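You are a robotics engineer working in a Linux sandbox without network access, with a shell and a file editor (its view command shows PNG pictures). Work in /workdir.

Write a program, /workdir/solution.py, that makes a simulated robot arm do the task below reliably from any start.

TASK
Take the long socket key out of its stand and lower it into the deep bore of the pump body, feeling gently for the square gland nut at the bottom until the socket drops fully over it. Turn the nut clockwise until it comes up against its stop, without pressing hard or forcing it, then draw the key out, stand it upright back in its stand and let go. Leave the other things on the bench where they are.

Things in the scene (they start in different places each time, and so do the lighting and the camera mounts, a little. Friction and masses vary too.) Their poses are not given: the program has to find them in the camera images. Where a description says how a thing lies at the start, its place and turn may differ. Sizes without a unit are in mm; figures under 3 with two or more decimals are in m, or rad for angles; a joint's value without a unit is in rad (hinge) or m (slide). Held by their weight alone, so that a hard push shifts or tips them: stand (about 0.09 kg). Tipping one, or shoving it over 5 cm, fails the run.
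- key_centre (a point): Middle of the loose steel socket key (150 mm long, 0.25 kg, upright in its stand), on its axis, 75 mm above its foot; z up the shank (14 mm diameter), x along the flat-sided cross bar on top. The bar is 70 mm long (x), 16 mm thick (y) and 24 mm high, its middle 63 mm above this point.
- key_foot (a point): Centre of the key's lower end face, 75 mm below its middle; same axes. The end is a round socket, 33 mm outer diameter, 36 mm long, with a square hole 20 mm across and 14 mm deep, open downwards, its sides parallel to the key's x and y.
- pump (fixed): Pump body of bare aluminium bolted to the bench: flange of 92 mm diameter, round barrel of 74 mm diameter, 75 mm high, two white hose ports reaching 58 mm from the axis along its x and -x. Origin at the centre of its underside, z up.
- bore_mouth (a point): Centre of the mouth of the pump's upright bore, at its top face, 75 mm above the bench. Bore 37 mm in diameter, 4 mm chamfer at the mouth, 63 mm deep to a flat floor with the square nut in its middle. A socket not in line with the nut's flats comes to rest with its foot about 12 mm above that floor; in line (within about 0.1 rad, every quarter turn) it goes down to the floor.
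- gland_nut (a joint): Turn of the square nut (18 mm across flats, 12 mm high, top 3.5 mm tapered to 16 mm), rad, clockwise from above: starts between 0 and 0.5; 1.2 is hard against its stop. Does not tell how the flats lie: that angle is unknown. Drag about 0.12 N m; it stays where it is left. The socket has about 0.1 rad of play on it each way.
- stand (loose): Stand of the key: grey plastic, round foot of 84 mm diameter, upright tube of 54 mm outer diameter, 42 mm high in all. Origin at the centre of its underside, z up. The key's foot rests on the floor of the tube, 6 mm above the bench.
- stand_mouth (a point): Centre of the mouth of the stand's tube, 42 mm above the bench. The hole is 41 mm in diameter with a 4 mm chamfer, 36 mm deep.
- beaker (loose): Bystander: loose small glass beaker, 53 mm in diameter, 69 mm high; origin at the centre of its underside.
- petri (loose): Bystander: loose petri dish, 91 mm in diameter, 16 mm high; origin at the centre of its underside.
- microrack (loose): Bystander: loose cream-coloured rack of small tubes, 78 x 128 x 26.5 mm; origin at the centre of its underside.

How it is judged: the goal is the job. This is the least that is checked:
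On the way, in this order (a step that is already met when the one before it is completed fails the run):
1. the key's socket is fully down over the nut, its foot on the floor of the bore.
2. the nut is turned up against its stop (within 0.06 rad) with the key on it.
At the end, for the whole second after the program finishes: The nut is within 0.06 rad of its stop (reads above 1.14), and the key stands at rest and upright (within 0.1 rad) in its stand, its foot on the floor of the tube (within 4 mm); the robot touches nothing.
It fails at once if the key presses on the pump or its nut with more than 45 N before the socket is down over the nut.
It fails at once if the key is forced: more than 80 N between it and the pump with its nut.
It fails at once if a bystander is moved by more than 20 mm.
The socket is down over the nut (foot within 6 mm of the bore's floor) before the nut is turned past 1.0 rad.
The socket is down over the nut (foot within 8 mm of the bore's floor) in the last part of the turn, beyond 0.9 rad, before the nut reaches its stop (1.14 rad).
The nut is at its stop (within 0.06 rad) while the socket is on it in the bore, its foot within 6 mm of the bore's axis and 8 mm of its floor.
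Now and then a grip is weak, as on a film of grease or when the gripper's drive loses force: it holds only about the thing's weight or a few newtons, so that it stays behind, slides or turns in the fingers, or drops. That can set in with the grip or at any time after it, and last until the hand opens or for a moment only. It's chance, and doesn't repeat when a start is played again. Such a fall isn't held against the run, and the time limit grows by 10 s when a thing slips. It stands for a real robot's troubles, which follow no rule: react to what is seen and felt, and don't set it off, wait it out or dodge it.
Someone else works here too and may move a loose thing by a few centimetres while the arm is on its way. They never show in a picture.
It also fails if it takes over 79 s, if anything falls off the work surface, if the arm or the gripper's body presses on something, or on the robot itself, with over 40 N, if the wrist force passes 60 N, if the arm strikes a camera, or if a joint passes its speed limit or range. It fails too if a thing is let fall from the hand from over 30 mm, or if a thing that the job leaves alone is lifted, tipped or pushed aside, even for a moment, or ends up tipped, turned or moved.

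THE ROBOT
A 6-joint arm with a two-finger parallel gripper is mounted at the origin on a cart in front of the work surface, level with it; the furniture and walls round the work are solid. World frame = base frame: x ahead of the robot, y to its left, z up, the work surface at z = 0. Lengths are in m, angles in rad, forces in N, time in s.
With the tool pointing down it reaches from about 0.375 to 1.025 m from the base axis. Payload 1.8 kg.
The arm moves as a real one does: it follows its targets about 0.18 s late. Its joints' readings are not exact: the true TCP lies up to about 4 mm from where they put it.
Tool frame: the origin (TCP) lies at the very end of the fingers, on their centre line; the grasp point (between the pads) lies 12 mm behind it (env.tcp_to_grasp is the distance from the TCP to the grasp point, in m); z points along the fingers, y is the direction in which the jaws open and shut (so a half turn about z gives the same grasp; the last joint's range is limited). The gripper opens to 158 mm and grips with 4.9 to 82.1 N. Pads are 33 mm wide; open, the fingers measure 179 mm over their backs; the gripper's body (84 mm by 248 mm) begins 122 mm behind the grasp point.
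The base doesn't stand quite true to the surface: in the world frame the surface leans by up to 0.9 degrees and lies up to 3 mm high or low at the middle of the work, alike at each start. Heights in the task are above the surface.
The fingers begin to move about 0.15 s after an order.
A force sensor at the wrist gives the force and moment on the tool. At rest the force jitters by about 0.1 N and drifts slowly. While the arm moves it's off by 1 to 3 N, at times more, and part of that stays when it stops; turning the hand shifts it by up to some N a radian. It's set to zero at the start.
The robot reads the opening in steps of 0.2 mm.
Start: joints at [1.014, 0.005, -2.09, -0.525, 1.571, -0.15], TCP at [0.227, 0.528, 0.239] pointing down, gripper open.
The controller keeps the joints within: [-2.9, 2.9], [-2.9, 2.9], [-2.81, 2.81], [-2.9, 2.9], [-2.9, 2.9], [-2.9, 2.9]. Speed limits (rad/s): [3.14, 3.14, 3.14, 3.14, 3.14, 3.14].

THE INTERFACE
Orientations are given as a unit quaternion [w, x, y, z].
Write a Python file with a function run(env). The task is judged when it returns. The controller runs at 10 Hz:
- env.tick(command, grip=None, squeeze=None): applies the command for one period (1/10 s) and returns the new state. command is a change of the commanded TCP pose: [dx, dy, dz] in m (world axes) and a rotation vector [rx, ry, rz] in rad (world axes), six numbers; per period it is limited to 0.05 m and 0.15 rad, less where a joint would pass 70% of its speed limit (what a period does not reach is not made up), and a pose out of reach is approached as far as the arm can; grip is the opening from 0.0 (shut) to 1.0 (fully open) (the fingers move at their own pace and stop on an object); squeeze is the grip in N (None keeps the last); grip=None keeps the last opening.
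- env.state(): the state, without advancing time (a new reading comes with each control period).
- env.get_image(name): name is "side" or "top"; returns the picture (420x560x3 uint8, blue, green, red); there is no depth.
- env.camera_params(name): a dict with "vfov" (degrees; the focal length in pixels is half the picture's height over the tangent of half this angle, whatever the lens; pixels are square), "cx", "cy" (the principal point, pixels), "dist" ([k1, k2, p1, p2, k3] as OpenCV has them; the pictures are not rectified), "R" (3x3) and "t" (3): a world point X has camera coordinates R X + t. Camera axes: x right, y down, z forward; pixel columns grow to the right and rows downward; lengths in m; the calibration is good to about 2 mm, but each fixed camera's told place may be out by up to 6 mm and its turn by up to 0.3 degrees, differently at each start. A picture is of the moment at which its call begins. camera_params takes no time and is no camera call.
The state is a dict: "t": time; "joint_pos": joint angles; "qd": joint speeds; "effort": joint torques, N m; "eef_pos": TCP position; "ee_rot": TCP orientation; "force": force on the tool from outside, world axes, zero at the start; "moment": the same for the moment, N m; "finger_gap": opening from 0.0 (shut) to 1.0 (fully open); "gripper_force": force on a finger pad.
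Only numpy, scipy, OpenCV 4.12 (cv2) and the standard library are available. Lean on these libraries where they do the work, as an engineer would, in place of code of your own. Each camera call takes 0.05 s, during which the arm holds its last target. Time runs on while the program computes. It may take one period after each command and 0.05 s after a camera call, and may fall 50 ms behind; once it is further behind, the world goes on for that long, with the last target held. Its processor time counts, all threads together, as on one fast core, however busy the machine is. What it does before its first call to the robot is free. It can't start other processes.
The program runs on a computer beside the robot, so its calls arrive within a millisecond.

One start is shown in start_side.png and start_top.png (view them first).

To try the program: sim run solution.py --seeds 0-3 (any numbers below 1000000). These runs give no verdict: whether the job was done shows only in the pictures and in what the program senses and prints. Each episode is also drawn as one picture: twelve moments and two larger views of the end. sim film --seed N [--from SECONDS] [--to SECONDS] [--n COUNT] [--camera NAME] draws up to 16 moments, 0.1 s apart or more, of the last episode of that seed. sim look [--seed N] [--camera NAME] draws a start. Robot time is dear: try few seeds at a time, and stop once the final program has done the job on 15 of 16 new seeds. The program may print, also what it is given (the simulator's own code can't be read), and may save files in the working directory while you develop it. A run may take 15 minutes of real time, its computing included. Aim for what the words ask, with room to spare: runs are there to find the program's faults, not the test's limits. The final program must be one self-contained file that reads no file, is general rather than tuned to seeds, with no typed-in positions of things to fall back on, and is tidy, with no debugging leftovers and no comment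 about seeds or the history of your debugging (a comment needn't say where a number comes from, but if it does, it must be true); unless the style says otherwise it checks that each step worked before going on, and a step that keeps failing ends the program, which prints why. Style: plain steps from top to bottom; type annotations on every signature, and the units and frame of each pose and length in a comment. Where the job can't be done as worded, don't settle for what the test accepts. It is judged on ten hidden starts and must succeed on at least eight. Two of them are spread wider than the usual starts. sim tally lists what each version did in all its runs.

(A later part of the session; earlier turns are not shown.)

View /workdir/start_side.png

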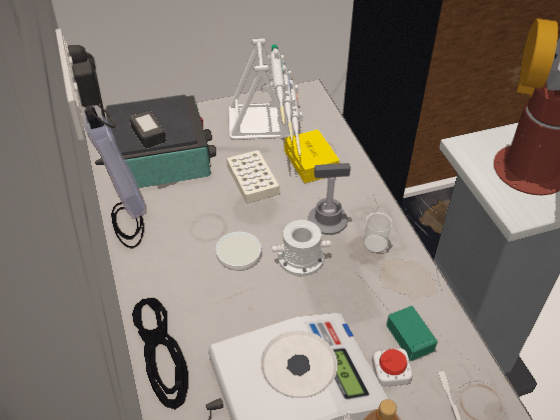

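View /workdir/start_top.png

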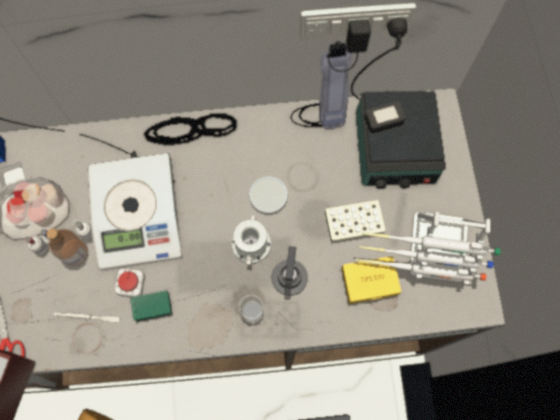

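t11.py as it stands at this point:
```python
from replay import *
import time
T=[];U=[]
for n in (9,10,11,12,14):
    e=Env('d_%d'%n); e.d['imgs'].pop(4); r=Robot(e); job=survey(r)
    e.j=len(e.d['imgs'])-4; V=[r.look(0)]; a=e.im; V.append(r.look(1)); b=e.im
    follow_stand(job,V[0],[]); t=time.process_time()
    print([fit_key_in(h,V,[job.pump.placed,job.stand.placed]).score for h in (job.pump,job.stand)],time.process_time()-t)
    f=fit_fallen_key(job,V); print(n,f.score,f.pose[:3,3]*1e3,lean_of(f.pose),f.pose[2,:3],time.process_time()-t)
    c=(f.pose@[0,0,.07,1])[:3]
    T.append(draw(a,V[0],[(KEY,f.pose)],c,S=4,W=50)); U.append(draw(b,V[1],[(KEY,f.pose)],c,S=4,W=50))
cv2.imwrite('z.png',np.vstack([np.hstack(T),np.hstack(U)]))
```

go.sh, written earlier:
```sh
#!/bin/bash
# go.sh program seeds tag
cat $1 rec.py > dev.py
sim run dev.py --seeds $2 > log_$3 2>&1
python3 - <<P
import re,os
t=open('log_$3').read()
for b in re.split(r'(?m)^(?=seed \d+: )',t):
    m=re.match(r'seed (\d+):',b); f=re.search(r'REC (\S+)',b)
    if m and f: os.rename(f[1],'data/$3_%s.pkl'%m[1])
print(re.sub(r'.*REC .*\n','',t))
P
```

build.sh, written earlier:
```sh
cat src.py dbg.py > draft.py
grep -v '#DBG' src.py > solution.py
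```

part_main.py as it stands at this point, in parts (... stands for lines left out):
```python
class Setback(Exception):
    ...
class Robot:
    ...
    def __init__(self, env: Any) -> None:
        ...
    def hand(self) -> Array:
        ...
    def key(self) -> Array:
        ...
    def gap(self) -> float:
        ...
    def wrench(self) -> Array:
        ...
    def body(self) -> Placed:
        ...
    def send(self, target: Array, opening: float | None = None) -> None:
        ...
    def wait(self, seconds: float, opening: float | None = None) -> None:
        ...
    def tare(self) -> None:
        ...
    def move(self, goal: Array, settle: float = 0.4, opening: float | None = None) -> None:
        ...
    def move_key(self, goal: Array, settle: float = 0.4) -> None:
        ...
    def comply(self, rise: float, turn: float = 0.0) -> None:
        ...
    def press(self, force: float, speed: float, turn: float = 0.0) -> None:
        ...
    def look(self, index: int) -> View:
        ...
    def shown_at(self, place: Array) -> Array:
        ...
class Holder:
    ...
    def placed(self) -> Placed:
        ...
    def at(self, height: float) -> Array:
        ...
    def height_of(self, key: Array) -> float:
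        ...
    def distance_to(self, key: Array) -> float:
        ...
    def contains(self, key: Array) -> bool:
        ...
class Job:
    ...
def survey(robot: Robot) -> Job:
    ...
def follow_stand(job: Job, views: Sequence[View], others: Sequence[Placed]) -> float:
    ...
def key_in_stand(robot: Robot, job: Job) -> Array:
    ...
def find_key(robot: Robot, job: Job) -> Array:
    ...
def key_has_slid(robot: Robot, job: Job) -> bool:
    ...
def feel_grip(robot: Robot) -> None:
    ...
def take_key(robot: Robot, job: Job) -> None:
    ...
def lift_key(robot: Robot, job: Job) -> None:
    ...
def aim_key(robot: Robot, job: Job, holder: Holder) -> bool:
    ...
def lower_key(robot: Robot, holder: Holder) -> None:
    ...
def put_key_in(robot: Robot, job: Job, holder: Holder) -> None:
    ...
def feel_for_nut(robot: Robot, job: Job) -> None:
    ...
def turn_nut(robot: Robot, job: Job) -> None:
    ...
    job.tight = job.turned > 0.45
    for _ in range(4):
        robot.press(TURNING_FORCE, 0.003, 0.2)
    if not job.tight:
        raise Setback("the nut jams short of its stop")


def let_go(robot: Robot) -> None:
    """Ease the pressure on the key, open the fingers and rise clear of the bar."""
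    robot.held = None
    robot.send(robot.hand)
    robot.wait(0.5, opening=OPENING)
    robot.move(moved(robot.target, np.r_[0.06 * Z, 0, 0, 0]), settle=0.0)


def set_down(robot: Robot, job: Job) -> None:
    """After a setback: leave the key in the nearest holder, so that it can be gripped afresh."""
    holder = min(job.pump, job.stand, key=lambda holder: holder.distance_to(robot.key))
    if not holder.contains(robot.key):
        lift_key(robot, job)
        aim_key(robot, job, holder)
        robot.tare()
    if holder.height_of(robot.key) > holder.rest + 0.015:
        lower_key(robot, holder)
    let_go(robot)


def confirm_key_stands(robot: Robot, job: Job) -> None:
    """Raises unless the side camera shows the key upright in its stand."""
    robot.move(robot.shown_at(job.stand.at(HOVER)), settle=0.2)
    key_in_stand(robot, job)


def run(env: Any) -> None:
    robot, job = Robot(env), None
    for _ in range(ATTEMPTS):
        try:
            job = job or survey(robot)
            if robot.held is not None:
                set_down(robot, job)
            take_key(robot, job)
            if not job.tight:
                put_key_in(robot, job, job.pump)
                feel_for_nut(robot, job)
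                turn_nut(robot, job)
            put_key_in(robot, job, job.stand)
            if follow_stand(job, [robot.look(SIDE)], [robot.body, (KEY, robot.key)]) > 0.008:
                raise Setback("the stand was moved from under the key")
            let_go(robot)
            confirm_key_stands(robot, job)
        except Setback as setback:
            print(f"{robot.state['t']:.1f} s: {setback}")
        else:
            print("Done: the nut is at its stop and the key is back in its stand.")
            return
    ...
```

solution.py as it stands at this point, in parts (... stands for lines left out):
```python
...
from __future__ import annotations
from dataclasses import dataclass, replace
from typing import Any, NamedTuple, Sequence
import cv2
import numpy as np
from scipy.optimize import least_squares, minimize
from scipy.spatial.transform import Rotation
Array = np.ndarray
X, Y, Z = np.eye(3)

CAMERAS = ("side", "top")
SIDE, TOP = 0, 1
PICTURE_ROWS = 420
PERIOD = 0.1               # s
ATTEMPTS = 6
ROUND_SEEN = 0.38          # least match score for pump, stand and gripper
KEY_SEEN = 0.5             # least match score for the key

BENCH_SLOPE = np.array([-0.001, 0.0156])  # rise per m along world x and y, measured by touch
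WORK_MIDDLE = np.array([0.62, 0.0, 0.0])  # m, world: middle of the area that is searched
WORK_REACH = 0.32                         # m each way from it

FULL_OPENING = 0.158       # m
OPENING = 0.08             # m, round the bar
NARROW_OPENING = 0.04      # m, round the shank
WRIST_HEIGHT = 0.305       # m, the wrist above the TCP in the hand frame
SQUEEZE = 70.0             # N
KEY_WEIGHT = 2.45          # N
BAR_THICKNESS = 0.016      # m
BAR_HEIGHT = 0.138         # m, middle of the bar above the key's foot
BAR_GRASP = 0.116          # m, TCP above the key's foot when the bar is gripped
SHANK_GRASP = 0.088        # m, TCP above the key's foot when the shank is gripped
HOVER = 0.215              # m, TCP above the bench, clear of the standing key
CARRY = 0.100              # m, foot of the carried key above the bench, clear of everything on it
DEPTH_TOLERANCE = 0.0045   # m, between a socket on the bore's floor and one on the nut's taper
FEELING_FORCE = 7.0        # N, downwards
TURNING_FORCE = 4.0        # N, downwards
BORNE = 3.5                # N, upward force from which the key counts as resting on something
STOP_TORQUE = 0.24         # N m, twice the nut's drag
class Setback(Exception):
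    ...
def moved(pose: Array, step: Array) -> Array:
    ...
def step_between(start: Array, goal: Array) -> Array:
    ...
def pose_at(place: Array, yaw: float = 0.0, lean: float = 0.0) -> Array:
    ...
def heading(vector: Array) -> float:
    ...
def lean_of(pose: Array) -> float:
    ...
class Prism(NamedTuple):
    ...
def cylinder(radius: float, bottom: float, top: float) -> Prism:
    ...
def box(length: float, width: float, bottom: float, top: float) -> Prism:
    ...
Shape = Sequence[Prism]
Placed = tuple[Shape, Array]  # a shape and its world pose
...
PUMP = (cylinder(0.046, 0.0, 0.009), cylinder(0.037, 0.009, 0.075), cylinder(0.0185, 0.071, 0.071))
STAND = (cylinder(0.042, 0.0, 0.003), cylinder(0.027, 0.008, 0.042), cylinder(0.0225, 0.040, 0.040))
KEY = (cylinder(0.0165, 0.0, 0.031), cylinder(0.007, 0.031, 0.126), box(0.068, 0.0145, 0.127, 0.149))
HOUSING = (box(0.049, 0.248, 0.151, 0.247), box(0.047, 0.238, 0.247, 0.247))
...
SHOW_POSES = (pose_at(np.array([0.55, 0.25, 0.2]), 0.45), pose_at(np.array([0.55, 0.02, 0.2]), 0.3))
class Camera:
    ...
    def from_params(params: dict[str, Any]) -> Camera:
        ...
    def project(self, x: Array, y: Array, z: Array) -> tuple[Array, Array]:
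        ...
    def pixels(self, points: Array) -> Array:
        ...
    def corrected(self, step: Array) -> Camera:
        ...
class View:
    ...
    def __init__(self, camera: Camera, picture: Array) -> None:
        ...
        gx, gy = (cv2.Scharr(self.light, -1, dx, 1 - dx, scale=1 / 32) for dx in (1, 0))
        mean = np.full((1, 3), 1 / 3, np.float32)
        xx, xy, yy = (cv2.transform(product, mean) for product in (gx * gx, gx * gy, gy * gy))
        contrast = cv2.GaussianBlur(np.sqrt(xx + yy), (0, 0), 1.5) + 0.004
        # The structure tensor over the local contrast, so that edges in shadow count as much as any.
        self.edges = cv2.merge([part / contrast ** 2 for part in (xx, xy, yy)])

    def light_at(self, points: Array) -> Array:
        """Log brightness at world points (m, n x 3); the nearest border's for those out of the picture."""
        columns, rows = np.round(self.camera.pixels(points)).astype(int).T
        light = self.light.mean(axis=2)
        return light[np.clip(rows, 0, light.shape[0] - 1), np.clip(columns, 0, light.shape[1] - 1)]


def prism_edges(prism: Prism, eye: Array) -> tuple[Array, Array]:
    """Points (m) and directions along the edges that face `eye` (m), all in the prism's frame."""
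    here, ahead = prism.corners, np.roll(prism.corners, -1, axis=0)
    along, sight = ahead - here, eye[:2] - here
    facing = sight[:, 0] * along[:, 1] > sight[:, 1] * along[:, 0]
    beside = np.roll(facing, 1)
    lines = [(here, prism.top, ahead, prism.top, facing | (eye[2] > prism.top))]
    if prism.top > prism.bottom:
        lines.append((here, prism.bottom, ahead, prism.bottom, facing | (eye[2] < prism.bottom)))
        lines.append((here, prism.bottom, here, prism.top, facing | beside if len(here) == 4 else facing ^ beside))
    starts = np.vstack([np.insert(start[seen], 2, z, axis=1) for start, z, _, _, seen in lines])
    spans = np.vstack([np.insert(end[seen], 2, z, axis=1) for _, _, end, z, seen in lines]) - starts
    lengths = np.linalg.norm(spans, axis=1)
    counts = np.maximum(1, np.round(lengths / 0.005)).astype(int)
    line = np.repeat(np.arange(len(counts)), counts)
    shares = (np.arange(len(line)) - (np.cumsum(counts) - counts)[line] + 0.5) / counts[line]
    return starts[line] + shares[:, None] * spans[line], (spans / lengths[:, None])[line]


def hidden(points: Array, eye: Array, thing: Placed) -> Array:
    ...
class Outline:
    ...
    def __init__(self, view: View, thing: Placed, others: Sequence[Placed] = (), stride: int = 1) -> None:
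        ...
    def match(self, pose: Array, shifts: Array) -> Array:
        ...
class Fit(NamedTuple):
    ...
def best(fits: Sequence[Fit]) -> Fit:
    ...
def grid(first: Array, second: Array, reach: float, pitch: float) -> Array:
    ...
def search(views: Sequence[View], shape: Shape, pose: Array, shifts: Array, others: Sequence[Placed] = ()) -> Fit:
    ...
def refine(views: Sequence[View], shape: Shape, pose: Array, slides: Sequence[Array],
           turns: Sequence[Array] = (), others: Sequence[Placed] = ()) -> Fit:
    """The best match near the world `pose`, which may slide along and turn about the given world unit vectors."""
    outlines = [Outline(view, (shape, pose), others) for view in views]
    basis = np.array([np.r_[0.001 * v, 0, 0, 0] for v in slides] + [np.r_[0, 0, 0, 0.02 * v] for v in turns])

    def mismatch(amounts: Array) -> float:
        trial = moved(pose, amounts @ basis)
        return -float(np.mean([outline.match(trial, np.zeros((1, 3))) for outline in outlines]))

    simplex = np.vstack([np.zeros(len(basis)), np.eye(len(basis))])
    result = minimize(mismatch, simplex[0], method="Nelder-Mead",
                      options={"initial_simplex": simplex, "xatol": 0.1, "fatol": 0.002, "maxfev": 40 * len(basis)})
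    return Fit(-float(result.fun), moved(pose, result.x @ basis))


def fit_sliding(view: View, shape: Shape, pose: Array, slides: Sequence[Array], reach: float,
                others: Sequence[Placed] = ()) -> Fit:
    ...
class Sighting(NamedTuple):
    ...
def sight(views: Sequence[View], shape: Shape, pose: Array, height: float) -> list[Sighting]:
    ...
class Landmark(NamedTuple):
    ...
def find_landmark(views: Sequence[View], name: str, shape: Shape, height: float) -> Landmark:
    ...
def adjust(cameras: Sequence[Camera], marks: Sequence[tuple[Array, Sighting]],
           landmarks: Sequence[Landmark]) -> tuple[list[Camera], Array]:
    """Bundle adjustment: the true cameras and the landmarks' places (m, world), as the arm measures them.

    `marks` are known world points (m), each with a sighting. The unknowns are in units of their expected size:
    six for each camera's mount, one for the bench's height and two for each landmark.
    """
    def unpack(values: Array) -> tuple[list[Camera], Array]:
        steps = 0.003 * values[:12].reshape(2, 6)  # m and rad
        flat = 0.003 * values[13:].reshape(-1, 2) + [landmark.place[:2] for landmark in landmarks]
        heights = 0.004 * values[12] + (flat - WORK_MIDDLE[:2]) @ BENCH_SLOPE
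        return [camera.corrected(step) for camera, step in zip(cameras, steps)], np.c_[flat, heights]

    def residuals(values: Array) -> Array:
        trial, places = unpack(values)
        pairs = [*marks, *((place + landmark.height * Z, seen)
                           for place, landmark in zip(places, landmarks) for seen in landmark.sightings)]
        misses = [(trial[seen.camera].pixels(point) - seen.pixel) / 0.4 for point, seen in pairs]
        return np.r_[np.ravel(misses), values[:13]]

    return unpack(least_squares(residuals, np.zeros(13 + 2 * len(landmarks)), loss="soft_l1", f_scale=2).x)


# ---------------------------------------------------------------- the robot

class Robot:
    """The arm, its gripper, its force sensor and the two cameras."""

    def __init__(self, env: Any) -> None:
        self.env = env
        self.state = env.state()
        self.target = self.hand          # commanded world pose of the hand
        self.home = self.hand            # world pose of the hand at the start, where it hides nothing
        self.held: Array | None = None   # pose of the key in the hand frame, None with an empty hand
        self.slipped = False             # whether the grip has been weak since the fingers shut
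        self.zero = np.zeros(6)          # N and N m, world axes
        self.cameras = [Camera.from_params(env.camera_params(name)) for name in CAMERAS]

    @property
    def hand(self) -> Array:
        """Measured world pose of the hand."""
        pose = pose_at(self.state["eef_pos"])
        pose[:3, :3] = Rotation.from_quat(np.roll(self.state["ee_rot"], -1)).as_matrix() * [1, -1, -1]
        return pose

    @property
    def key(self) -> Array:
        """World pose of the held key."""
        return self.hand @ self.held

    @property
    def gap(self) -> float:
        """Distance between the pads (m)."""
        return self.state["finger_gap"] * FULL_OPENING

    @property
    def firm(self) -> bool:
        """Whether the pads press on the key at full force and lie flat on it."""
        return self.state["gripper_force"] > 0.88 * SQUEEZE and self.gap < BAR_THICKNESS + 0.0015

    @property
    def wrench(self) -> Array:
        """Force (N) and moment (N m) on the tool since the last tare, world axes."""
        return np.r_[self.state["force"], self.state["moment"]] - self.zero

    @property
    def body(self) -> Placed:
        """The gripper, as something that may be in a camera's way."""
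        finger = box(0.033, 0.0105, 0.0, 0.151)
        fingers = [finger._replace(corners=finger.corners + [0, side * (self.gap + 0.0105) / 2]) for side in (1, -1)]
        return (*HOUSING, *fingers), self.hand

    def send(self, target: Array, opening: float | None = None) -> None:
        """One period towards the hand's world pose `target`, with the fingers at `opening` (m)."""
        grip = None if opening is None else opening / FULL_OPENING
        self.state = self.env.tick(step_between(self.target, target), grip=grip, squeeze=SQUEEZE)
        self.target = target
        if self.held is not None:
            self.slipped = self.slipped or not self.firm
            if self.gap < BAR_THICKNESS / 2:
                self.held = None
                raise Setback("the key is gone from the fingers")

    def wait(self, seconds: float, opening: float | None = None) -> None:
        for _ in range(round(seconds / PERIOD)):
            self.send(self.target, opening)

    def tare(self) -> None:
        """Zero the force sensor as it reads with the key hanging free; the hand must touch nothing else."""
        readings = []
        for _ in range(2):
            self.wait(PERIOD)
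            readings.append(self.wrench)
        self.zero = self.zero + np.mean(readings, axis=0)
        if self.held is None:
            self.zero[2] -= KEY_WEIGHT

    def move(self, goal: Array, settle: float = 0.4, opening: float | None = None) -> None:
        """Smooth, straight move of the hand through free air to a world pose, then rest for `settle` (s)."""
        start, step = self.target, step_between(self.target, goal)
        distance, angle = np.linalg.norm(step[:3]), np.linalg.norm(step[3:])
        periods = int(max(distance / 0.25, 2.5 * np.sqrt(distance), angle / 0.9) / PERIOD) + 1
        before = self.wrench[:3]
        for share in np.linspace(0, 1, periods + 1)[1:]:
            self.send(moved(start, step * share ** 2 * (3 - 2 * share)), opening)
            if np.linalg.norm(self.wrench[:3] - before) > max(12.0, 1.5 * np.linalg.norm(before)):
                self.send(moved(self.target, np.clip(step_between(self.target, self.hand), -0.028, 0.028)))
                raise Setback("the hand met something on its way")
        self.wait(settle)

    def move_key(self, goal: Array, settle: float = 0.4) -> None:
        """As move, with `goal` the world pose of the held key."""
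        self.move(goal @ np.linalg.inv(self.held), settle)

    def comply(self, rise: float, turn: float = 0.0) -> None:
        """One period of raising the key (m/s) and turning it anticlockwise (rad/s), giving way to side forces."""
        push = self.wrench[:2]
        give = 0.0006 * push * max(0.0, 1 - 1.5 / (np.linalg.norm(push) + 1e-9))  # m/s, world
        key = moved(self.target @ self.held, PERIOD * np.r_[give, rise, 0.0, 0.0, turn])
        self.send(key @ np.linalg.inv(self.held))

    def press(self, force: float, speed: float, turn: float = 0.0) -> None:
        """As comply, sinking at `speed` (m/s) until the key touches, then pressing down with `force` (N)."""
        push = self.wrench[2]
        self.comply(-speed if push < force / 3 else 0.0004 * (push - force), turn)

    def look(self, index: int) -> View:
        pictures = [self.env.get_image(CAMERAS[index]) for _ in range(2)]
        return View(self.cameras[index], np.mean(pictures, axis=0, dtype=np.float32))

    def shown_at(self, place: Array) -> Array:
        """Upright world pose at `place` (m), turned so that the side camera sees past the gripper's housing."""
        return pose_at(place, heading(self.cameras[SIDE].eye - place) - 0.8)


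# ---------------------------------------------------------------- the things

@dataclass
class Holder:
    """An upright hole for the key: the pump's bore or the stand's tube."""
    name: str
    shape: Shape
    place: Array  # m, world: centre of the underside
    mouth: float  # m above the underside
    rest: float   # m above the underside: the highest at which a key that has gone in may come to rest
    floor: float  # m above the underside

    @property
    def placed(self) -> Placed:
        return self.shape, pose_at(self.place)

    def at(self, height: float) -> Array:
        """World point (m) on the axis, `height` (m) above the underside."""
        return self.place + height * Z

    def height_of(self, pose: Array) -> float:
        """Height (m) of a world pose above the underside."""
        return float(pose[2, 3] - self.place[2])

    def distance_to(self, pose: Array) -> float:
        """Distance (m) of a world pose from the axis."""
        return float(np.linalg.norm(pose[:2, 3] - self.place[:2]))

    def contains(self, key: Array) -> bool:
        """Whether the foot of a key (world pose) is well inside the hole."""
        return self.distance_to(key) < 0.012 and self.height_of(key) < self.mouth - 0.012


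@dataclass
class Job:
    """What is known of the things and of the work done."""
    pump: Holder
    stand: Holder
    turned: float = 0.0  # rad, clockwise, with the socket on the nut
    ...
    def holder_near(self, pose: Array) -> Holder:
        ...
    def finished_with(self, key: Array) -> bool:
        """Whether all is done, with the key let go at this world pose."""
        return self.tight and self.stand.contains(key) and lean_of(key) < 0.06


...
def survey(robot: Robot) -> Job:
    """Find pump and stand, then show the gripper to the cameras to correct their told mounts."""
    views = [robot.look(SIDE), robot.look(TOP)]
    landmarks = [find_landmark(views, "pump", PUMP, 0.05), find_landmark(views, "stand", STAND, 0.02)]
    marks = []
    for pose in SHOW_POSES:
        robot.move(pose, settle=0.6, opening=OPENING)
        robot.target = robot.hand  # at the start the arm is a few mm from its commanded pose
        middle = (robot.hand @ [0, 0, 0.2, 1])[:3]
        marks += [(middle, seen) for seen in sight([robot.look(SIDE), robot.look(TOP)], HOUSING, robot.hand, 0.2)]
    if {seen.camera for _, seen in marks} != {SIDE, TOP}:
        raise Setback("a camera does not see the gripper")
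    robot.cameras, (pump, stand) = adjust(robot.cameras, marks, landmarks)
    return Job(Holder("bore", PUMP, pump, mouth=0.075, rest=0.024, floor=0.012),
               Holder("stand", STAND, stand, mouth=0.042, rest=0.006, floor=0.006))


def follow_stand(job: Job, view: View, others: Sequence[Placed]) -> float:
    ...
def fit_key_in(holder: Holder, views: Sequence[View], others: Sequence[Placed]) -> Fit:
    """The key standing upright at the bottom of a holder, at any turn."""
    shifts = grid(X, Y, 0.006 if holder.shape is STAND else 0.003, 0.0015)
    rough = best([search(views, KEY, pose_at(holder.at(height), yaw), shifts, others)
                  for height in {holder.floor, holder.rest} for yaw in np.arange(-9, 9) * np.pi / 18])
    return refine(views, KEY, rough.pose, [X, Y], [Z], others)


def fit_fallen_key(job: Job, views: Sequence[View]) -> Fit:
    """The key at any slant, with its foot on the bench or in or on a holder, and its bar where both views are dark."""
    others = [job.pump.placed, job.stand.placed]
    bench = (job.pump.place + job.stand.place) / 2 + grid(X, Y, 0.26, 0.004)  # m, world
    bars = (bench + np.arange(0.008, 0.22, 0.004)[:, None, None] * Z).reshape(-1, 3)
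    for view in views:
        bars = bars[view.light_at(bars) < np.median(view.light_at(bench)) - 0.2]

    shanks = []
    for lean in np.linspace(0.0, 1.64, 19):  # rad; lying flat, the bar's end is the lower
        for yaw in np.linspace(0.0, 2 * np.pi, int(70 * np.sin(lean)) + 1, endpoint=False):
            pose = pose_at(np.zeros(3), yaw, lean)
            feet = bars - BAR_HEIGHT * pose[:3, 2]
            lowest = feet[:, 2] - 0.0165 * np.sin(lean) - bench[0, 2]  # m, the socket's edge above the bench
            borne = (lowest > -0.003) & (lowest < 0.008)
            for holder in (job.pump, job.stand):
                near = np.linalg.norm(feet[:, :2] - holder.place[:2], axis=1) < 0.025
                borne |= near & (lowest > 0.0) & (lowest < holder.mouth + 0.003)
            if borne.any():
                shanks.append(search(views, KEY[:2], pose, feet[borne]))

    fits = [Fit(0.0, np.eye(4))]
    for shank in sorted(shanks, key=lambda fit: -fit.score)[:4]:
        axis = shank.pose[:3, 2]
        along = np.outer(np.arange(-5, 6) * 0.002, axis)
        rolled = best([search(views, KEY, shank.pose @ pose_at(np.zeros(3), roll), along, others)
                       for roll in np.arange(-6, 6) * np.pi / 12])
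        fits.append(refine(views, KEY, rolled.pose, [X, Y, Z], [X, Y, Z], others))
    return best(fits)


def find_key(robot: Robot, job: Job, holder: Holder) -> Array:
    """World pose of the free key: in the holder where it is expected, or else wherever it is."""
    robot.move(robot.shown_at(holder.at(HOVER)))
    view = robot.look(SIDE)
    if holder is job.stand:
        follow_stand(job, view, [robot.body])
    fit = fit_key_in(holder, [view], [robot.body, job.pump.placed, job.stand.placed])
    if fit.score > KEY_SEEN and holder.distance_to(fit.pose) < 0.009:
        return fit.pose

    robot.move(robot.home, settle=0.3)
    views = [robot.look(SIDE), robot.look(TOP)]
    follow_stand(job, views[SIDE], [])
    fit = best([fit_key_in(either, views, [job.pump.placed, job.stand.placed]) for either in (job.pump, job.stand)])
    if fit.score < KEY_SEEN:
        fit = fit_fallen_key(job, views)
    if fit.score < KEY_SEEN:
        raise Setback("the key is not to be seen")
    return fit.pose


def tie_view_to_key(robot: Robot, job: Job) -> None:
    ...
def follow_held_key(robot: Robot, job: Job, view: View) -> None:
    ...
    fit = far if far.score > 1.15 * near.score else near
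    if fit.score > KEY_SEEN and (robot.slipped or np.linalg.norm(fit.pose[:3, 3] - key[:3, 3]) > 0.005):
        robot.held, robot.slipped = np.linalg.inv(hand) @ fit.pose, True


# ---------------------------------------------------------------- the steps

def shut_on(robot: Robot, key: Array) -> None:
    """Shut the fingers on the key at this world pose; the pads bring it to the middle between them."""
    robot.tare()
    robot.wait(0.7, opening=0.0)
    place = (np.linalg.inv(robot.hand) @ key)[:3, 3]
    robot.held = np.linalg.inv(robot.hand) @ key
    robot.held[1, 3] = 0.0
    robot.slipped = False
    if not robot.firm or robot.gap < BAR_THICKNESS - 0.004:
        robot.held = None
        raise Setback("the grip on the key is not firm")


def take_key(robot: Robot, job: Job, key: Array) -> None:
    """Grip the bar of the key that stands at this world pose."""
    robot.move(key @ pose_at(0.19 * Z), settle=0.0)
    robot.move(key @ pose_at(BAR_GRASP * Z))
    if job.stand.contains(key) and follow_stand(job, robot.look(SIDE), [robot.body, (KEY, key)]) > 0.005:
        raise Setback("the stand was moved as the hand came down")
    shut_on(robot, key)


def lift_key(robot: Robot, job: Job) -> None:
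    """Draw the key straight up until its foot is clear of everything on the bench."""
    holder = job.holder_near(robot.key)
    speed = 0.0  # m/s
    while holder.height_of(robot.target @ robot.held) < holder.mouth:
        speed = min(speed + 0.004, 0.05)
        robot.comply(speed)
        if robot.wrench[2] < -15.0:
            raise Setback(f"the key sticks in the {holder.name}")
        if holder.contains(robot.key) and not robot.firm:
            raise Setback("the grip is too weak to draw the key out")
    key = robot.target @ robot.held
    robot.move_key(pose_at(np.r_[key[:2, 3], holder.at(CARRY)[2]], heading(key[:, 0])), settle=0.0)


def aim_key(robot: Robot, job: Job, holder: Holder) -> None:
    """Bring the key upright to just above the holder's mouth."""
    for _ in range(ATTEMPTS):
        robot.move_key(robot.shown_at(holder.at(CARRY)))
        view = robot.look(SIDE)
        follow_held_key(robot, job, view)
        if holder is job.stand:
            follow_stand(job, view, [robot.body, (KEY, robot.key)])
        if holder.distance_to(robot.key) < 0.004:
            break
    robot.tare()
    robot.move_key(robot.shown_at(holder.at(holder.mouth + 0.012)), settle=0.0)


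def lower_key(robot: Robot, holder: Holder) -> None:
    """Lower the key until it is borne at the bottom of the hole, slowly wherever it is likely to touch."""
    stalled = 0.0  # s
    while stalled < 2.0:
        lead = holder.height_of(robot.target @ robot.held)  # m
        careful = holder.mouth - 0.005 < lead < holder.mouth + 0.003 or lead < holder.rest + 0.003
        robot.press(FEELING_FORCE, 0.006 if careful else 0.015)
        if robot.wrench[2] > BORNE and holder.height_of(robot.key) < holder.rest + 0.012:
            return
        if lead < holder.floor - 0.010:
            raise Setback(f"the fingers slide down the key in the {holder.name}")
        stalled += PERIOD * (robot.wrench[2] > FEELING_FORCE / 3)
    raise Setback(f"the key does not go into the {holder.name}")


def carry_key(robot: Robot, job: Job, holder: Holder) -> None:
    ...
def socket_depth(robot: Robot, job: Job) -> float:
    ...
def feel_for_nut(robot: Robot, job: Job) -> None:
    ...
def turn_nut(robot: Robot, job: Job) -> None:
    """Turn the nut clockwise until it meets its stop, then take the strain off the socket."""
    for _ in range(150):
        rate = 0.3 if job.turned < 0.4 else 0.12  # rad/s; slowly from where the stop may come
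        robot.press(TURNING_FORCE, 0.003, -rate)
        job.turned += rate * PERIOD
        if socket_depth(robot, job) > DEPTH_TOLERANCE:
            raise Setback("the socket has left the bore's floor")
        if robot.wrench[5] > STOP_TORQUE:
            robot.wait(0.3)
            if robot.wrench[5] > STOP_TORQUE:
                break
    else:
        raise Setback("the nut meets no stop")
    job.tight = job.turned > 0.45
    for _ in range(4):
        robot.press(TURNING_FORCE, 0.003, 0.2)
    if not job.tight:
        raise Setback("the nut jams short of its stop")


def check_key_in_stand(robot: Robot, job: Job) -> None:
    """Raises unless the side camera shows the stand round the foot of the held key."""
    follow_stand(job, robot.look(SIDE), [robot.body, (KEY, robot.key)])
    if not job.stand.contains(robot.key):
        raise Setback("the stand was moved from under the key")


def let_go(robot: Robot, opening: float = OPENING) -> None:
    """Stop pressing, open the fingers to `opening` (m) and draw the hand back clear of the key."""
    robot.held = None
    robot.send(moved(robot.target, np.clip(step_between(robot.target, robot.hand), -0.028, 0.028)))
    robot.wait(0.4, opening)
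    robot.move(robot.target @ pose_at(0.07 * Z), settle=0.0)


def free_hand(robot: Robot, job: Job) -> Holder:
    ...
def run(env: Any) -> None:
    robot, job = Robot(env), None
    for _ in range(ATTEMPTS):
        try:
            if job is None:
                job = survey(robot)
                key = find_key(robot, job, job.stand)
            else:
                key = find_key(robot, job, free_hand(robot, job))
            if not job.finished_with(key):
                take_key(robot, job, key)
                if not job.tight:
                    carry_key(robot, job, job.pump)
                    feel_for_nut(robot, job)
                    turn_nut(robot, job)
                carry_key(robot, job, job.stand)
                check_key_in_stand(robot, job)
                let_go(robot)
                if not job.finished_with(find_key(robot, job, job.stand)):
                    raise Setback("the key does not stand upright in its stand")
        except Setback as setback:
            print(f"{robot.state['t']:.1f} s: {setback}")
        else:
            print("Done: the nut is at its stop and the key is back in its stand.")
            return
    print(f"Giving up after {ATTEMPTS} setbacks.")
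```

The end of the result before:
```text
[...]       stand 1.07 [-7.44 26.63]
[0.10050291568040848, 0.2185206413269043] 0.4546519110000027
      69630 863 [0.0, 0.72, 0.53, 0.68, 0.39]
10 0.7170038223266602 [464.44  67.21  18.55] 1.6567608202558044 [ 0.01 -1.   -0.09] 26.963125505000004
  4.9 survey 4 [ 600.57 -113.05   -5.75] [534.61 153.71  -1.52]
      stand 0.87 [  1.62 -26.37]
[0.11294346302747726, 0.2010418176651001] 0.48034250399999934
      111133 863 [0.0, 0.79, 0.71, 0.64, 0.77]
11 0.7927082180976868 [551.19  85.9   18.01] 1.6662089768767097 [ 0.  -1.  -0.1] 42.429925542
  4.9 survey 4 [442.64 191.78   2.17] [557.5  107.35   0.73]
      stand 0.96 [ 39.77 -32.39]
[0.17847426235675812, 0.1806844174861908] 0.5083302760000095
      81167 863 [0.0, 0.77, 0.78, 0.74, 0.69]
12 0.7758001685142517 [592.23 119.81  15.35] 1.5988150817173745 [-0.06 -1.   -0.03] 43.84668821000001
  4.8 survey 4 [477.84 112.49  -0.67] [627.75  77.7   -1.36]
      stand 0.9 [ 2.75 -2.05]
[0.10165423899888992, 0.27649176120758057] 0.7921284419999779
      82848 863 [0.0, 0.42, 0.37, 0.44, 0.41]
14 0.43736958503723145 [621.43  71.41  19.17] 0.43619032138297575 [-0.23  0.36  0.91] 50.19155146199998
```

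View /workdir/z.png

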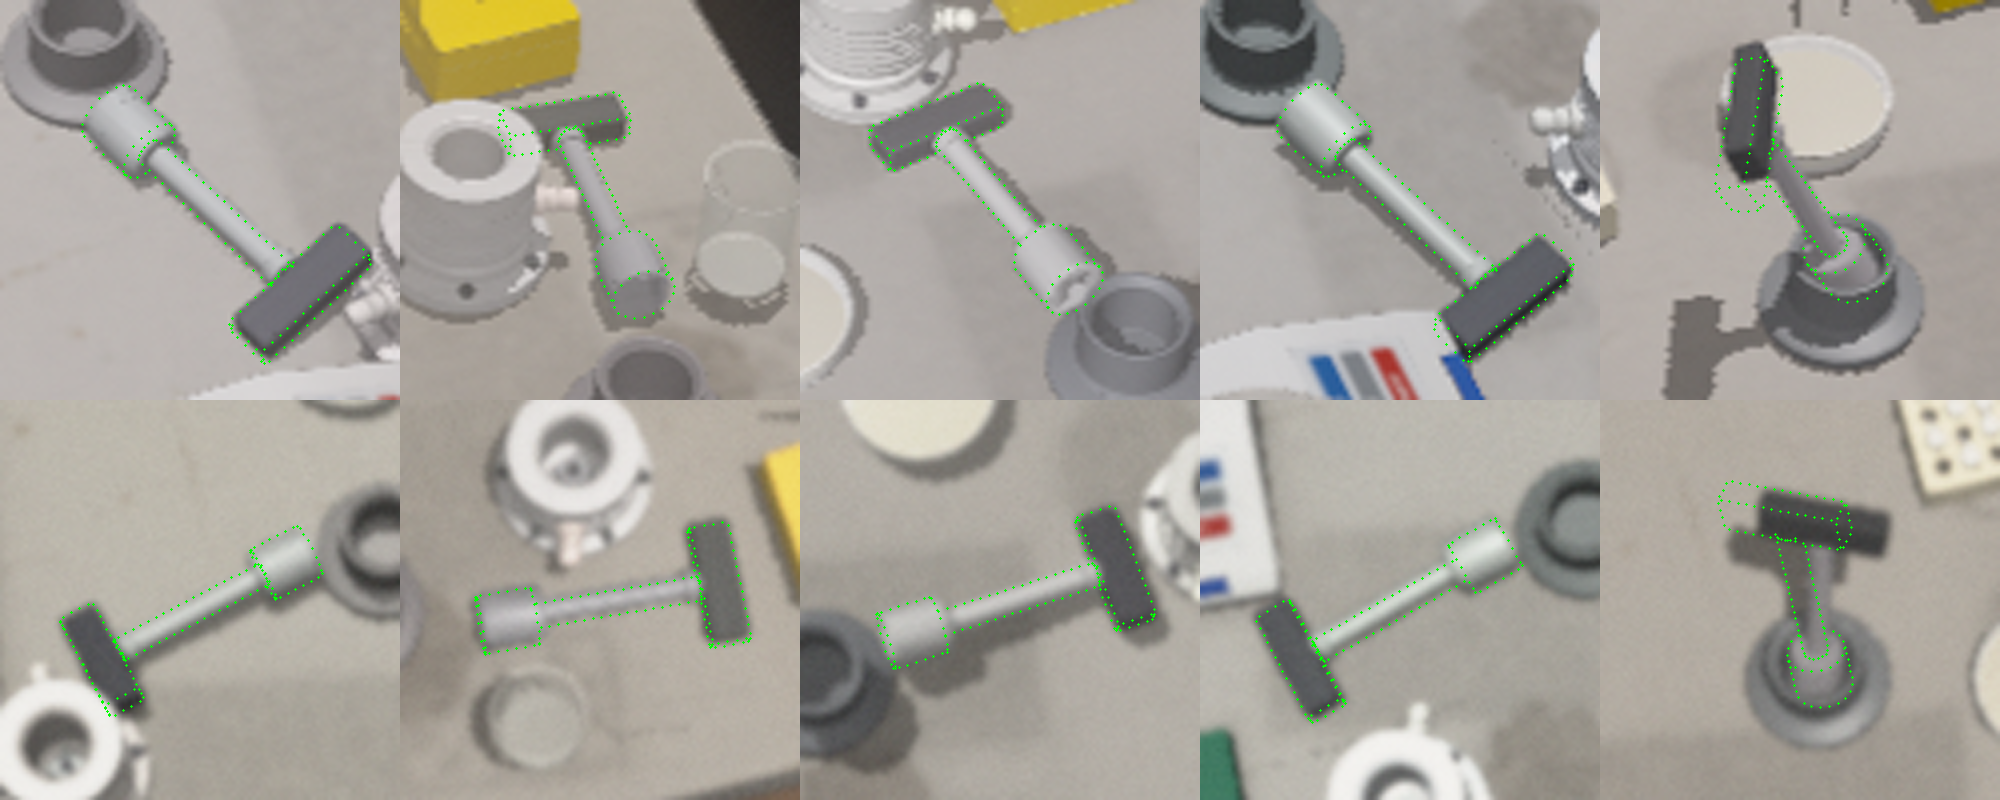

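```bash
cd /workdir; cat > ed.py <<'E'
s=open('src.py').read()
def cut(a,b,new):
    global s
    i=s.index(a); j=s.index(b,i); s=s[:i]+new+s[j:]
def rep(a,b,n=1):
    global s
    assert s.count(a)==n,(a,s.count(a)); s=s.replace(a,b)
def save(): open('src.py','w').write(s)
E
python3 - <<'E'
exec(open('ed.py').read())
cut('    def light_at','def prism_edges','''    def darker_at(self, points: Array, earlier: View) -> Array:
        """Which world points (m, n x 3) show well inside a patch that has darkened since an earlier view."""
        change = (self.light - earlier.light).mean(axis=2)
        mask = cv2.erode((change < np.median(change) - 0.08).astype(np.uint8), np.ones((3, 3)))
        columns, rows = np.round(self.camera.pixels(points)).astype(int).T
        return np.pad(mask, 1)[np.clip(rows + 1, 0, mask.shape[0] + 1), np.clip(columns + 1, 0, mask.shape[1] + 1)] > 0


''')
rep('''    for view in views:
        bars = bars[view.light_at(bars) < np.median(view.light_at(bench)) - 0.2]
''','''    for view, first in zip(views, job.first_views):
        bars = bars[view.darker_at(bars, first)]
''')
rep("and its bar where both views are dark.","and its dark bar newly in view.")
rep("    turned: float = 0.0  #","    first_views: Sequence[View]\n    turned: float = 0.0  #")
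rep("floor=0.006))","floor=0.006), views)")
cut("    fits = [Fit(0.0, np.eye(4))]\n","def find_key",'''    along = np.arange(-5, 6)[:, None] * 0.002  # m
    keys = [best([search(views, KEY, shank.pose @ pose_at(np.zeros(3), roll), along * shank.pose[:3, 2])
                  for roll in np.arange(-4, 4) * np.pi / 8]) for shank in leading(shanks, 12)]
    fits = [refine(views, KEY, key.pose, [X, Y, Z], [X, Y, Z], others) for key in leading(keys, 3)]
    dbg(None, len(bars), len(shanks), [round(f.score, 2) for f in keys], [round(f.score, 2) for f in fits])  #DBG
    return best([Fit(0.0, np.eye(4)), *fits])


''')
rep('''def grid(''','''def leading(fits: Sequence[Fit], count: int) -> list[Fit]:
    return sorted(fits, key=lambda fit: -fit.score)[:count]


def grid(''')
save()
E
sh build.sh; OMP_NUM_THREADS=1 python3 t11.py | grep -v '\[\['
```

```text
  4.9 survey 4 [556.75 214.64   0.87] [660.32  56.61  -1.7 ]
      stand 0.86 [ 17.72 -32.45]
[0.14641907811164856, 0.18727347254753113] 0.798268443
      2141 474 [0.51, 0.59, 0.64, 0.51, 0.59, 0.4, 0.45, 0.58, 0.48, 0.34, 0.4, 0.44] [0.79, 0.65, 0.69]
9 0.7938169240951538 [676.39  68.12   9.2 ] 1.5080072819813457 [-0.29 -0.96  0.06] 6.865239254999999
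  4.9 survey 4 [537.4   -5.6   -1.95] [498.78 111.65  -0.08]
      stand 1.07 [-7.44 26.63]
[0.10050291568040848, 0.2185206413269043] 0.7542898269999991
      748 708 [0.58, 0.42, 0.5, 0.39, 0.38, 0.33, 0.3, 0.25, 0.25, 0.3, 0.22, 0.4] [0.72, 0.68, 0.55]
10 0.7170038223266602 [464.44  67.21  18.55] 1.6567608202558044 [ 0.01 -1.   -0.09] 7.389749782000001
  4.9 survey 4 [ 600.57 -113.05   -5.75] [534.61 153.71  -1.52]
      stand 0.87 [  1.62 -26.37]
[0.11294346302747726, 0.2010418176651001] 0.7317075339999981
      1729 533 [0.67, 0.57, 0.46, 0.54, 0.54, 0.36, 0.31, 0.29, 0.43, 0.24, 0.23, 0.31] [0.79, 0.77, 0.77]
11 0.7927082180976868 [551.19  85.9   18.01] 1.6662089768767097 [ 0.  -1.  -0.1] 7.130952603999997
  4.9 survey 4 [442.64 191.78   2.17] [557.5  107.35   0.73]
      stand 0.96 [ 39.77 -32.39]
[0.17847426235675812, 0.1806844174861908] 0.6815750190000003
      2293 474 [0.68, 0.59, 0.58, 0.55, 0.43, 0.57, 0.39, 0.38, 0.42, 0.53, 0.46, 0.32] [0.77, 0.78, 0.74]
12 0.7758810520172119 [591.53 119.25  13.76] 1.5944065169769053 [ 0.07 -1.   -0.02] 6.8245998189999995
  4.8 survey 4 [477.84 112.49  -0.67] [627.75  77.7   -1.36]
      stand 0.9 [ 2.75 -2.05]
[0.10165423899888992, 0.27649176120758057] 0.7801665280000023
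      1937 863 [0.27, 0.38, 0.29, 0.24, 0.33, 0.53, 0.22, 0.33, 0.23, 0.17, 0.47, 0.31] [0.77, 0.78, 0.44]
14 0.7774370312690735 [627.31  73.4   10.68] 0.35640216166920347 [-0.01  0.35  0.94] 9.607431121000005
```

```bash
cd /workdir; python3 - <<'E'
exec(open('ed.py').read())
rep('''    basis = np.array([np.r_[0.001 * v, 0, 0, 0] for v in slides] + [np.r_[0, 0, 0, 0.02 * v] for v in turns])
''','''    lever = -pose[:3, 2] * (shape[0].bottom + shape[-1].top) / 2  # m; the turns are about the thing's middle
    basis = np.array([0.001 * np.r_[v, 0, 0, 0] for v in slides] + [0.02 * np.r_[np.cross(v, lever), v] for v in turns])
''')
rep('''    starts = np.vstack([np.insert(start[seen], 2, z, axis=1) for start, z, _, _, seen in lines])
    spans = np.vstack([np.insert(end[seen], 2, z, axis=1) for _, _, end, z, seen in lines]) - starts
''','''    starts = np.concatenate([start[seen] @ (X, Y) + z * Z for start, z, _, _, seen in lines])
    spans = np.concatenate([end[seen] @ (X, Y) + z * Z for _, _, end, z, seen in lines]) - starts
''')
rep('''def fit_fallen_key(job: Job, views: Sequence[View]) -> Fit:
    """The key at any slant, with its foot on the bench or in or on a holder, and its dark bar newly in view."""''',
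'''def fit_fallen_key(job: Job, views: Sequence[View], leans: Sequence[float]) -> Fit:
    """The key at one of `leans` (rad), its foot on the bench or in or on a holder, its dark bar newly in view."""''')
rep("for lean in np.linspace(0.0, 1.64, 19):  # rad; lying flat, the bar's end is the lower","for lean in leans:")
rep('''    if fit.score < KEY_SEEN:
        fit = fit_fallen_key(job, views)
''','''    for leans in (LYING, LEANING, PROPPED):
        if fit.score < KEY_SURE:
            fit = best([fit, fit_fallen_key(job, views, leans)])
''')
rep('''KEY_SEEN = 0.5             # least match score for the key
''','''KEY_SEEN = 0.5             # least match score for the key
KEY_SURE = 0.62            # match score at which the search for a fallen key ends

# Angles (rad) from the vertical at which a fallen key is looked for. Lying, the bar's end is the lower.
LYING, LEANING, PROPPED = (1.55, 1.64), np.arange(7) * 0.09, np.arange(7, 17) * 0.09
''')
rep('''        return self.tight and self.stand.contains(key) and lean_of(key) < 0.06
''','''        return self.tight and self.stand.bears(key)
''')
rep('''self.height_of(key) < self.mouth - 0.012
''','''self.height_of(key) < self.mouth - 0.012

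    def bears(self, key: Array) -> bool:
        """Whether a key (world pose) stands upright at the bottom of the hole."""
        return self.contains(key) and self.height_of(key) < self.rest + 0.003 and lean_of(key) < 0.06
''')
cut("def shut_on","def lift_key",'''def shut_on(robot: Robot, key: Array) -> None:
    """Shut the fingers on the key at this world pose; the pads bring it to the middle between them."""
    robot.tare()
    robot.wait(0.6, opening=0.0)
    if not robot.firm or robot.gap < BAR_THICKNESS - 0.004:
        raise Setback("the grip on the key is not firm")
    robot.held, robot.slipped = np.linalg.inv(robot.hand) @ key, False
    robot.held[1, 3] = 0.0


def grip_bar(robot: Robot, job: Job, key: Array) -> None:
    """Grip the bar of the key that stands at this world pose."""
    if (key[:2, 0] @ key[:2, 3]) < 0:  # the same grip half a turn on is nearer the middle of the last joint's range
        key = key @ pose_at(np.zeros(3), np.pi)
    robot.move(key @ pose_at(0.19 * Z), settle=0.0)
    robot.move(key @ pose_at(BAR_GRASP * Z))
    if job.stand.contains(key) and follow_stand(job, robot.look(SIDE), [robot.body, (KEY, key)]) > 0.005:
        raise Setback("the stand was moved as the hand came down")
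    shut_on(robot, key)


def grip_shank(robot: Robot, job: Job, key: Array) -> None:
    """Pick up the key that lies at this world pose, and swing it round to be stood up.

    The hand leans towards the bar as far as the arm's reach allows, so that it need lean less
    the other way once the key is upright.
    """
    foot, axis = key[:3, 3], key[:3, 2]
    spot = foot + SHANK_GRASP * axis  # m, world
    towards = heading(axis)
    leans = [lean for lean in (0.52, 0.35, 0.18) if lean < lean_of(key) - 0.9
             and np.linalg.norm(spot[:2] + WRIST_HEIGHT * pose_at(spot, towards, lean)[:2, 2]) > WRIST_NEAREST]
    lean = max(leans, default=0.0)
    corner = 0.0165 * np.sin(lean)  # m, of the pads below the TCP
    spot[2] = max(spot[2] - 0.0085, job.stand.place[2] + 0.003) + corner

    # Of the two grips, half a turn apart, take the one that keeps the last joint within its range.
    bearing = heading(spot)
    yaw, last_yaw = (towards - bearing + 2.2) % (2 * np.pi) - 2.2, TILT_BEARING - np.pi  # rad, from the bearing
    flip = np.pi if yaw > TILT_BEARING else 0.0
    yaw, last_yaw = bearing + yaw - flip, heading(job.stand.place) + last_yaw + flip
    half_turn = pose_at(np.zeros(3), flip)

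    above = np.r_[spot[:2], HOVER]
    robot.move(pose_at(above, (heading(robot.target[:, 0]) + yaw) / 2), settle=0.0, opening=NARROW_OPENING)
    robot.move(pose_at(spot + 0.1 * Z, towards, lean) @ half_turn, settle=0.0)
    robot.move(pose_at(spot + 0.01 * Z, towards, lean) @ half_turn, settle=0.0)
    robot.move(pose_at(spot, towards, lean) @ half_turn)
    shut_on(robot, pose_at(foot, towards, lean_of(key)) @ half_turn)
    robot.move(moved(robot.target, np.r_[0.12 * Z, 0, 0, 0]), settle=0.0)
    robot.move(pose_at(job.stand.at(HOVER), (yaw + last_yaw) / 2), settle=0.0)


''')
rep('''    key = robot.target @ robot.held
    robot.move_key(pose_at(np.r_[key[:2, 3], holder.at(CARRY)[2]], heading(key[:, 0])), settle=0.0)
''','''    rise = max(0.0, CARRY - holder.height_of(robot.target @ robot.held))  # m
    robot.move(moved(robot.target, np.r_[rise * Z, 0, 0, 0]), settle=0.0)
''')
cut("def aim_key","def lower_key",'''def aim_key(robot: Robot, job: Job, holder: Holder) -> None:
    """Bring the key upright to just above the holder's mouth."""
    for _ in range(ATTEMPTS):
        robot.move_key(robot.carried_at(holder.at(CARRY)))
        if robot.holds_shank:  # the leaning hand is in the side camera's way
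            break
        view = robot.look(SIDE)
        follow_held_key(robot, job, view)
        if holder is job.stand:
            follow_stand(job, view, [robot.body, (KEY, robot.key)])
        if holder.distance_to(robot.key) < 0.004:
            break
    robot.tare()
    robot.move_key(robot.carried_at(holder.at(holder.mouth + 0.012)), settle=0.0)


''')
rep('''    @property
    def wrench(''','''    @property
    def holds_shank(self) -> bool:
        """Whether the key is held crosswise, as picked up from the bench."""
        return self.held is not None and lean_of(self.held) > 0.55

    @property
    def wrench(''')
rep('''- place) - 0.8)
''','''- place) - 0.8)

    def carried_at(self, place: Array) -> Array:
        """Upright world pose for the held key with its foot at `place` (m)."""
        if self.holds_shank:
            return pose_at(place, heading(place) + TILT_BEARING - heading(self.held[2]))
        return self.shown_at(place)
''')
rep('''SQUEEZE = 70.0 ''','''WRIST_NEAREST = 0.35       # m, least distance of the wrist from the base axis
TILT_BEARING = 1.3         # rad, anticlockwise from straight away from the base: the way a tilted hand leans
SQUEEZE = 70.0 ''')
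rep('''        if robot.wrench[5] > STOP_TORQUE:
            robot.wait(0.3)
            if robot.wrench[5] > STOP_TORQUE:
                break
''','''        if robot.wrench[5] > STOP_TORQUE:
            robot.comply(0.0, rate)  # take back the turn that the arm has yet to follow
            robot.wait(0.3)
            if robot.wrench[5] > 0.8 * STOP_TORQUE:
                break
''')
cut("def let_go","def run(",'''def let_go(robot: Robot) -> None:
    """Stop pressing, open the fingers and draw the hand back, upright and clear of the key."""
    opening = NARROW_OPENING if robot.holds_shank or lean_of(robot.target) > 0.5 else OPENING
    robot.held = None
    robot.send(moved(robot.target, np.clip(step_between(robot.target, robot.hand), -0.028, 0.028)))
    robot.wait(0.4, opening)
    robot.move(robot.target @ pose_at(0.07 * Z), settle=0.0)
    if robot.target[2, 3] < 0.17:
        place = np.r_[robot.target[:2, 3], HOVER]
        robot.move(pose_at(place, (heading(robot.target[:, 0]) + heading(place)) / 2), settle=0.0)
    robot.wait(PERIOD, OPENING)


def set_down(robot: Robot, job: Job, holder: Holder) -> None:
    """Leave the key, however it is held, in a holder."""
    if not holder.contains(robot.key) or lean_of(robot.key) > 0.15:
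        lift_key(robot, job)
        aim_key(robot, job, holder)
    if holder.height_of(robot.key) > holder.rest + 0.005:
        lower_key(robot, holder)
    let_go(robot)


def start_over(robot: Robot, job: Job) -> Array:
    """After a setback: free the hand, stand the key up again if it has fallen, and return its world pose."""
    if robot.held is None:
        holder = job.holder_near(robot.hand)
        let_go(robot)
    else:
        holder = job.stand if robot.holds_shank else job.holder_near(robot.key)
        set_down(robot, job, holder)
    key = find_key(robot, job, holder)
    if job.pump.bears(key) or job.stand.bears(key):
        return key
    if lean_of(key) < 0.65:
        grip_bar(robot, job, key)
    else:
        grip_shank(robot, job, key)
    set_down(robot, job, job.stand)
    return find_key(robot, job, job.stand)


''')
rep("key = find_key(robot, job, free_hand(robot, job))","key = start_over(robot, job)")
rep("take_key(robot, job, key)","grip_bar(robot, job, key)")
save()
E
sh build.sh; OMP_NUM_THREADS=1; (cat draft.py; echo 'DROP_AT=1;DROP_SPREAD=5'; cat inject.py) > drop.py; ./go.sh drop.py 9-11 d | grep -v '\[\['; ./go.sh drop.py 14 d | grep -v '\[\['
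```

```text
seed 9: ran (58.94 s, 1.49 s of it while the program computed)
  peaks (forces smoothed over 0.04 s; joint_speed as a share of its limit): {'wrist_N': 8.6, 'joint_speed': 0.45}
  printed:
      4.8 survey 4 [556.77 214.74   1.03] [660.34  56.74  -1.54]
          stand 0.96 [0.41 0.54]
      6.3 key stand 1.07 [ 0.07 -2.94  6.  ] -0.16
          stand 1.0 [ 0.08 -0.21]
     12.2 tie 0.81 [-1.54 -0.36]
    DROP 12.65
    13.1 s: the key is gone from the fingers
          stand 1.04 [  9.61 -10.2 ]
     15.7 key stand 0.19 [-1.13 -6.37  6.  ] 1.25
          stand 1.05 [-0.07 -0.06]
          930 140 [0.42, 0.43, 0.39, 0.36, 0.33, 0.29, 0.33, 0.29, 0.3, 0.26, 0.26, 0.22] [0.53, 0.51, 0.43]
          930 0 [] []
          930 333 [0.39, 0.46, 0.32, 0.38, 0.34, 0.28, 0.29, 0.37, 0.22, 0.33, 0.24, 0.28] [0.52, 0.59, 0.47]
     18.6 fallen 0.59 [642.51  92.11   4.16] 1.41 2.74
    34.1 s: the key does not go into the stand
    40.0 s: the key does not go into the stand
    45.9 s: the key does not go into the stand
    51.8 s: the key does not go into the stand
    57.6 s: the key does not go into the stand
    Giving up after 6 setbacks.
seed 10: ran (30.25 s, 0.1 s of it while the program computed)
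  peaks (forces smoothed over 0.04 s; joint_speed as a share of its limit): {'wrist_N': 5.24, 'joint_speed': 0.26}
  printed:
      4.8 survey 4 [537.4   -5.5   -2.01] [498.76 111.76  -0.14]
          stand 0.75 [0.17 0.67]
      6.3 key stand 0.97 [-1.01 -3.81  6.  ] 0.3
          stand 0.77 [-0.01 -1.47]
     11.2 tie 0.83 [0.12 1.41]
    DROP 11.55
    11.9 s: the key is gone from the fingers
     14.4 key bore 0.09 [-1.28  2.24 12.  ] 0.16
          stand 0.36 [-71.02 -18.62]
    17.4 s: the stand is not to be seen
          stand 0.32 [-70.37 -19.51]
    21.4 s: the stand is not to be seen
          stand 0.31 [-70.4  -19.35]
    23.9 s: the stand is not to be seen
          stand 0.31 [-70.94 -19.38]
    26.4 s: the stand is not to be seen
          stand 0.31 [-70.61 -19.26]
    28.9 s: the stand is not to be seen
    Giving up after 6 setbacks.
seed 11: ran (77.06 s, 0.71 s of it while the program computed)
  peaks (forces smoothed over 0.04 s; joint_speed as a share of its limit): {'wrist_N': 16.07, 'joint_speed': 0.51}
  printed:
      4.9 survey 4 [ 600.62 -113.04   -5.72] [534.64 153.7   -1.49]
          stand 0.73 [0.46 0.17]
      6.5 key stand 0.87 [-0.78 -2.67  6.  ] -0.06
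          stand 0.81 [0.03 0.06]
     11.8 tie 0.66 [ 0.78 -0.96]
    DROP 12.3583
    12.8 s: the key is gone from the fingers
     15.5 key bore 0.33 [-0.12  4.7  12.  ] -0.52
          stand 0.88 [-0.09  0.18]
          845 140 [0.64, 0.49, 0.6, 0.49, 0.4, 0.31, 0.3, 0.44, 0.26, 0.41, 0.43, 0.24] [0.78, 0.76, 0.67]
     18.9 fallen 0.78 [549.25  82.36  19.72] 1.68 -1.49
     35.2 in stand [ 0.59 -0.38  6.32]
          stand 0.74 [-0.2  -0.23]
     39.6 key stand 0.94 [ 0.77 -1.08  6.  ] 0.02
          stand 0.81 [0.25 0.01]
     44.7 tie 0.66 [-1.21  0.11]
     46.6 hold 0.74 0.74 False [-1.26  1.47 27.33]
     54.5 in bore [-0.36 -1.   12.09]
     54.5 seated [-0.36 -1.   12.09] 0.0 0
     63.6 stop 1.3 [-0.98  1.76  0.81  0.49  0.38  0.31] [-3.35 -1.26 14.23]
     68.1 hold 0.7 0.71 False [-2.22 -0.06 24.82]
          stand 0.87 [0.02 0.28]
     73.5 in stand [ 0.34 -0.25  6.  ]
          stand 0.82 [-0.05 -0.31]
          stand 0.73 [ 0.46 -0.06]
     75.7 key stand 0.99 [1.74 0.15 6.  ] 0.32
    Done: the nut is at its stop and the key is back in its stand.
seed 9 drawn, picture: /workdir/pics/film_40_9.png
seed 10 drawn, picture: /workdir/pics/film_40_10.png
seed 11 drawn, picture: /workdir/pics/film_40_11.png
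3 run

seed 14: ran (76.33 s, 0.68 s of it while the program computed)
  peaks (forces smoothed over 0.04 s; joint_speed as a share of its limit): {'wrist_N': 6.51, 'joint_speed': 0.47}
  printed:
      4.9 survey 4 [477.85 112.46  -0.71] [627.76  77.68  -1.4 ]
          stand 0.75 [0.17 0.15]
      6.3 key stand 0.9 [-0.87 -2.64  6.  ] 0.25
          stand 0.83 [-0.29 -0.15]
     11.2 tie 0.88 [-0.19 -0.72]
    DROP 11.675
    12.1 s: the key is gone from the fingers
     14.6 key bore 0.2 [ 4.21 -1.9  24.  ] 1.17
          stand 1.06 [ 43.73 -12.9 ]
          2228 140 [0.67, 0.62, 0.67, 0.54, 0.58, 0.56, 0.44, 0.42, 0.42, 0.45, 0.35, 0.33] [0.75, 0.74, 0.73]
     17.0 fallen 0.75 [645.37 148.43  13.69] 1.62 2.61
     32.3 in stand [ 0.09 -0.64  8.73]
          stand 0.76 [ 0.25 -2.76]
     36.1 key stand 1.0 [-0.85 -5.75  6.  ] -0.16
          stand 0.81 [-0.5  -0.33]
     42.0 tie 0.87 [-0.14 -1.2 ]
     43.7 hold 0.84 0.84 False [-0.64 -1.69  4.85]
     49.7 in bore [ 0.87 -0.05 24.03]
     56.1 seated [-0.45 -0.53 11.79] 0.78 0
     63.0 stop 1.03 [-1.04 -0.4   7.92 -0.12  0.28  0.36] [ 2.34 -0.46 12.42]
     67.3 hold 0.88 0.88 False [ 1.31  0.71 -8.27]
          stand 0.89 [-1.64 -1.79]
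     72.7 in stand [ 0.81 -0.53  5.56]
          stand 0.89 [-0.2  -0.04]
          stand 0.85 [0.57 0.67]
     74.9 key stand 0.93 [ 1.58 -1.73  6.  ] 0.5
    Done: the nut is at its stop and the key is back in its stand.
seed 14 drawn, picture: /workdir/pics/film_41_14.png
1 run
```

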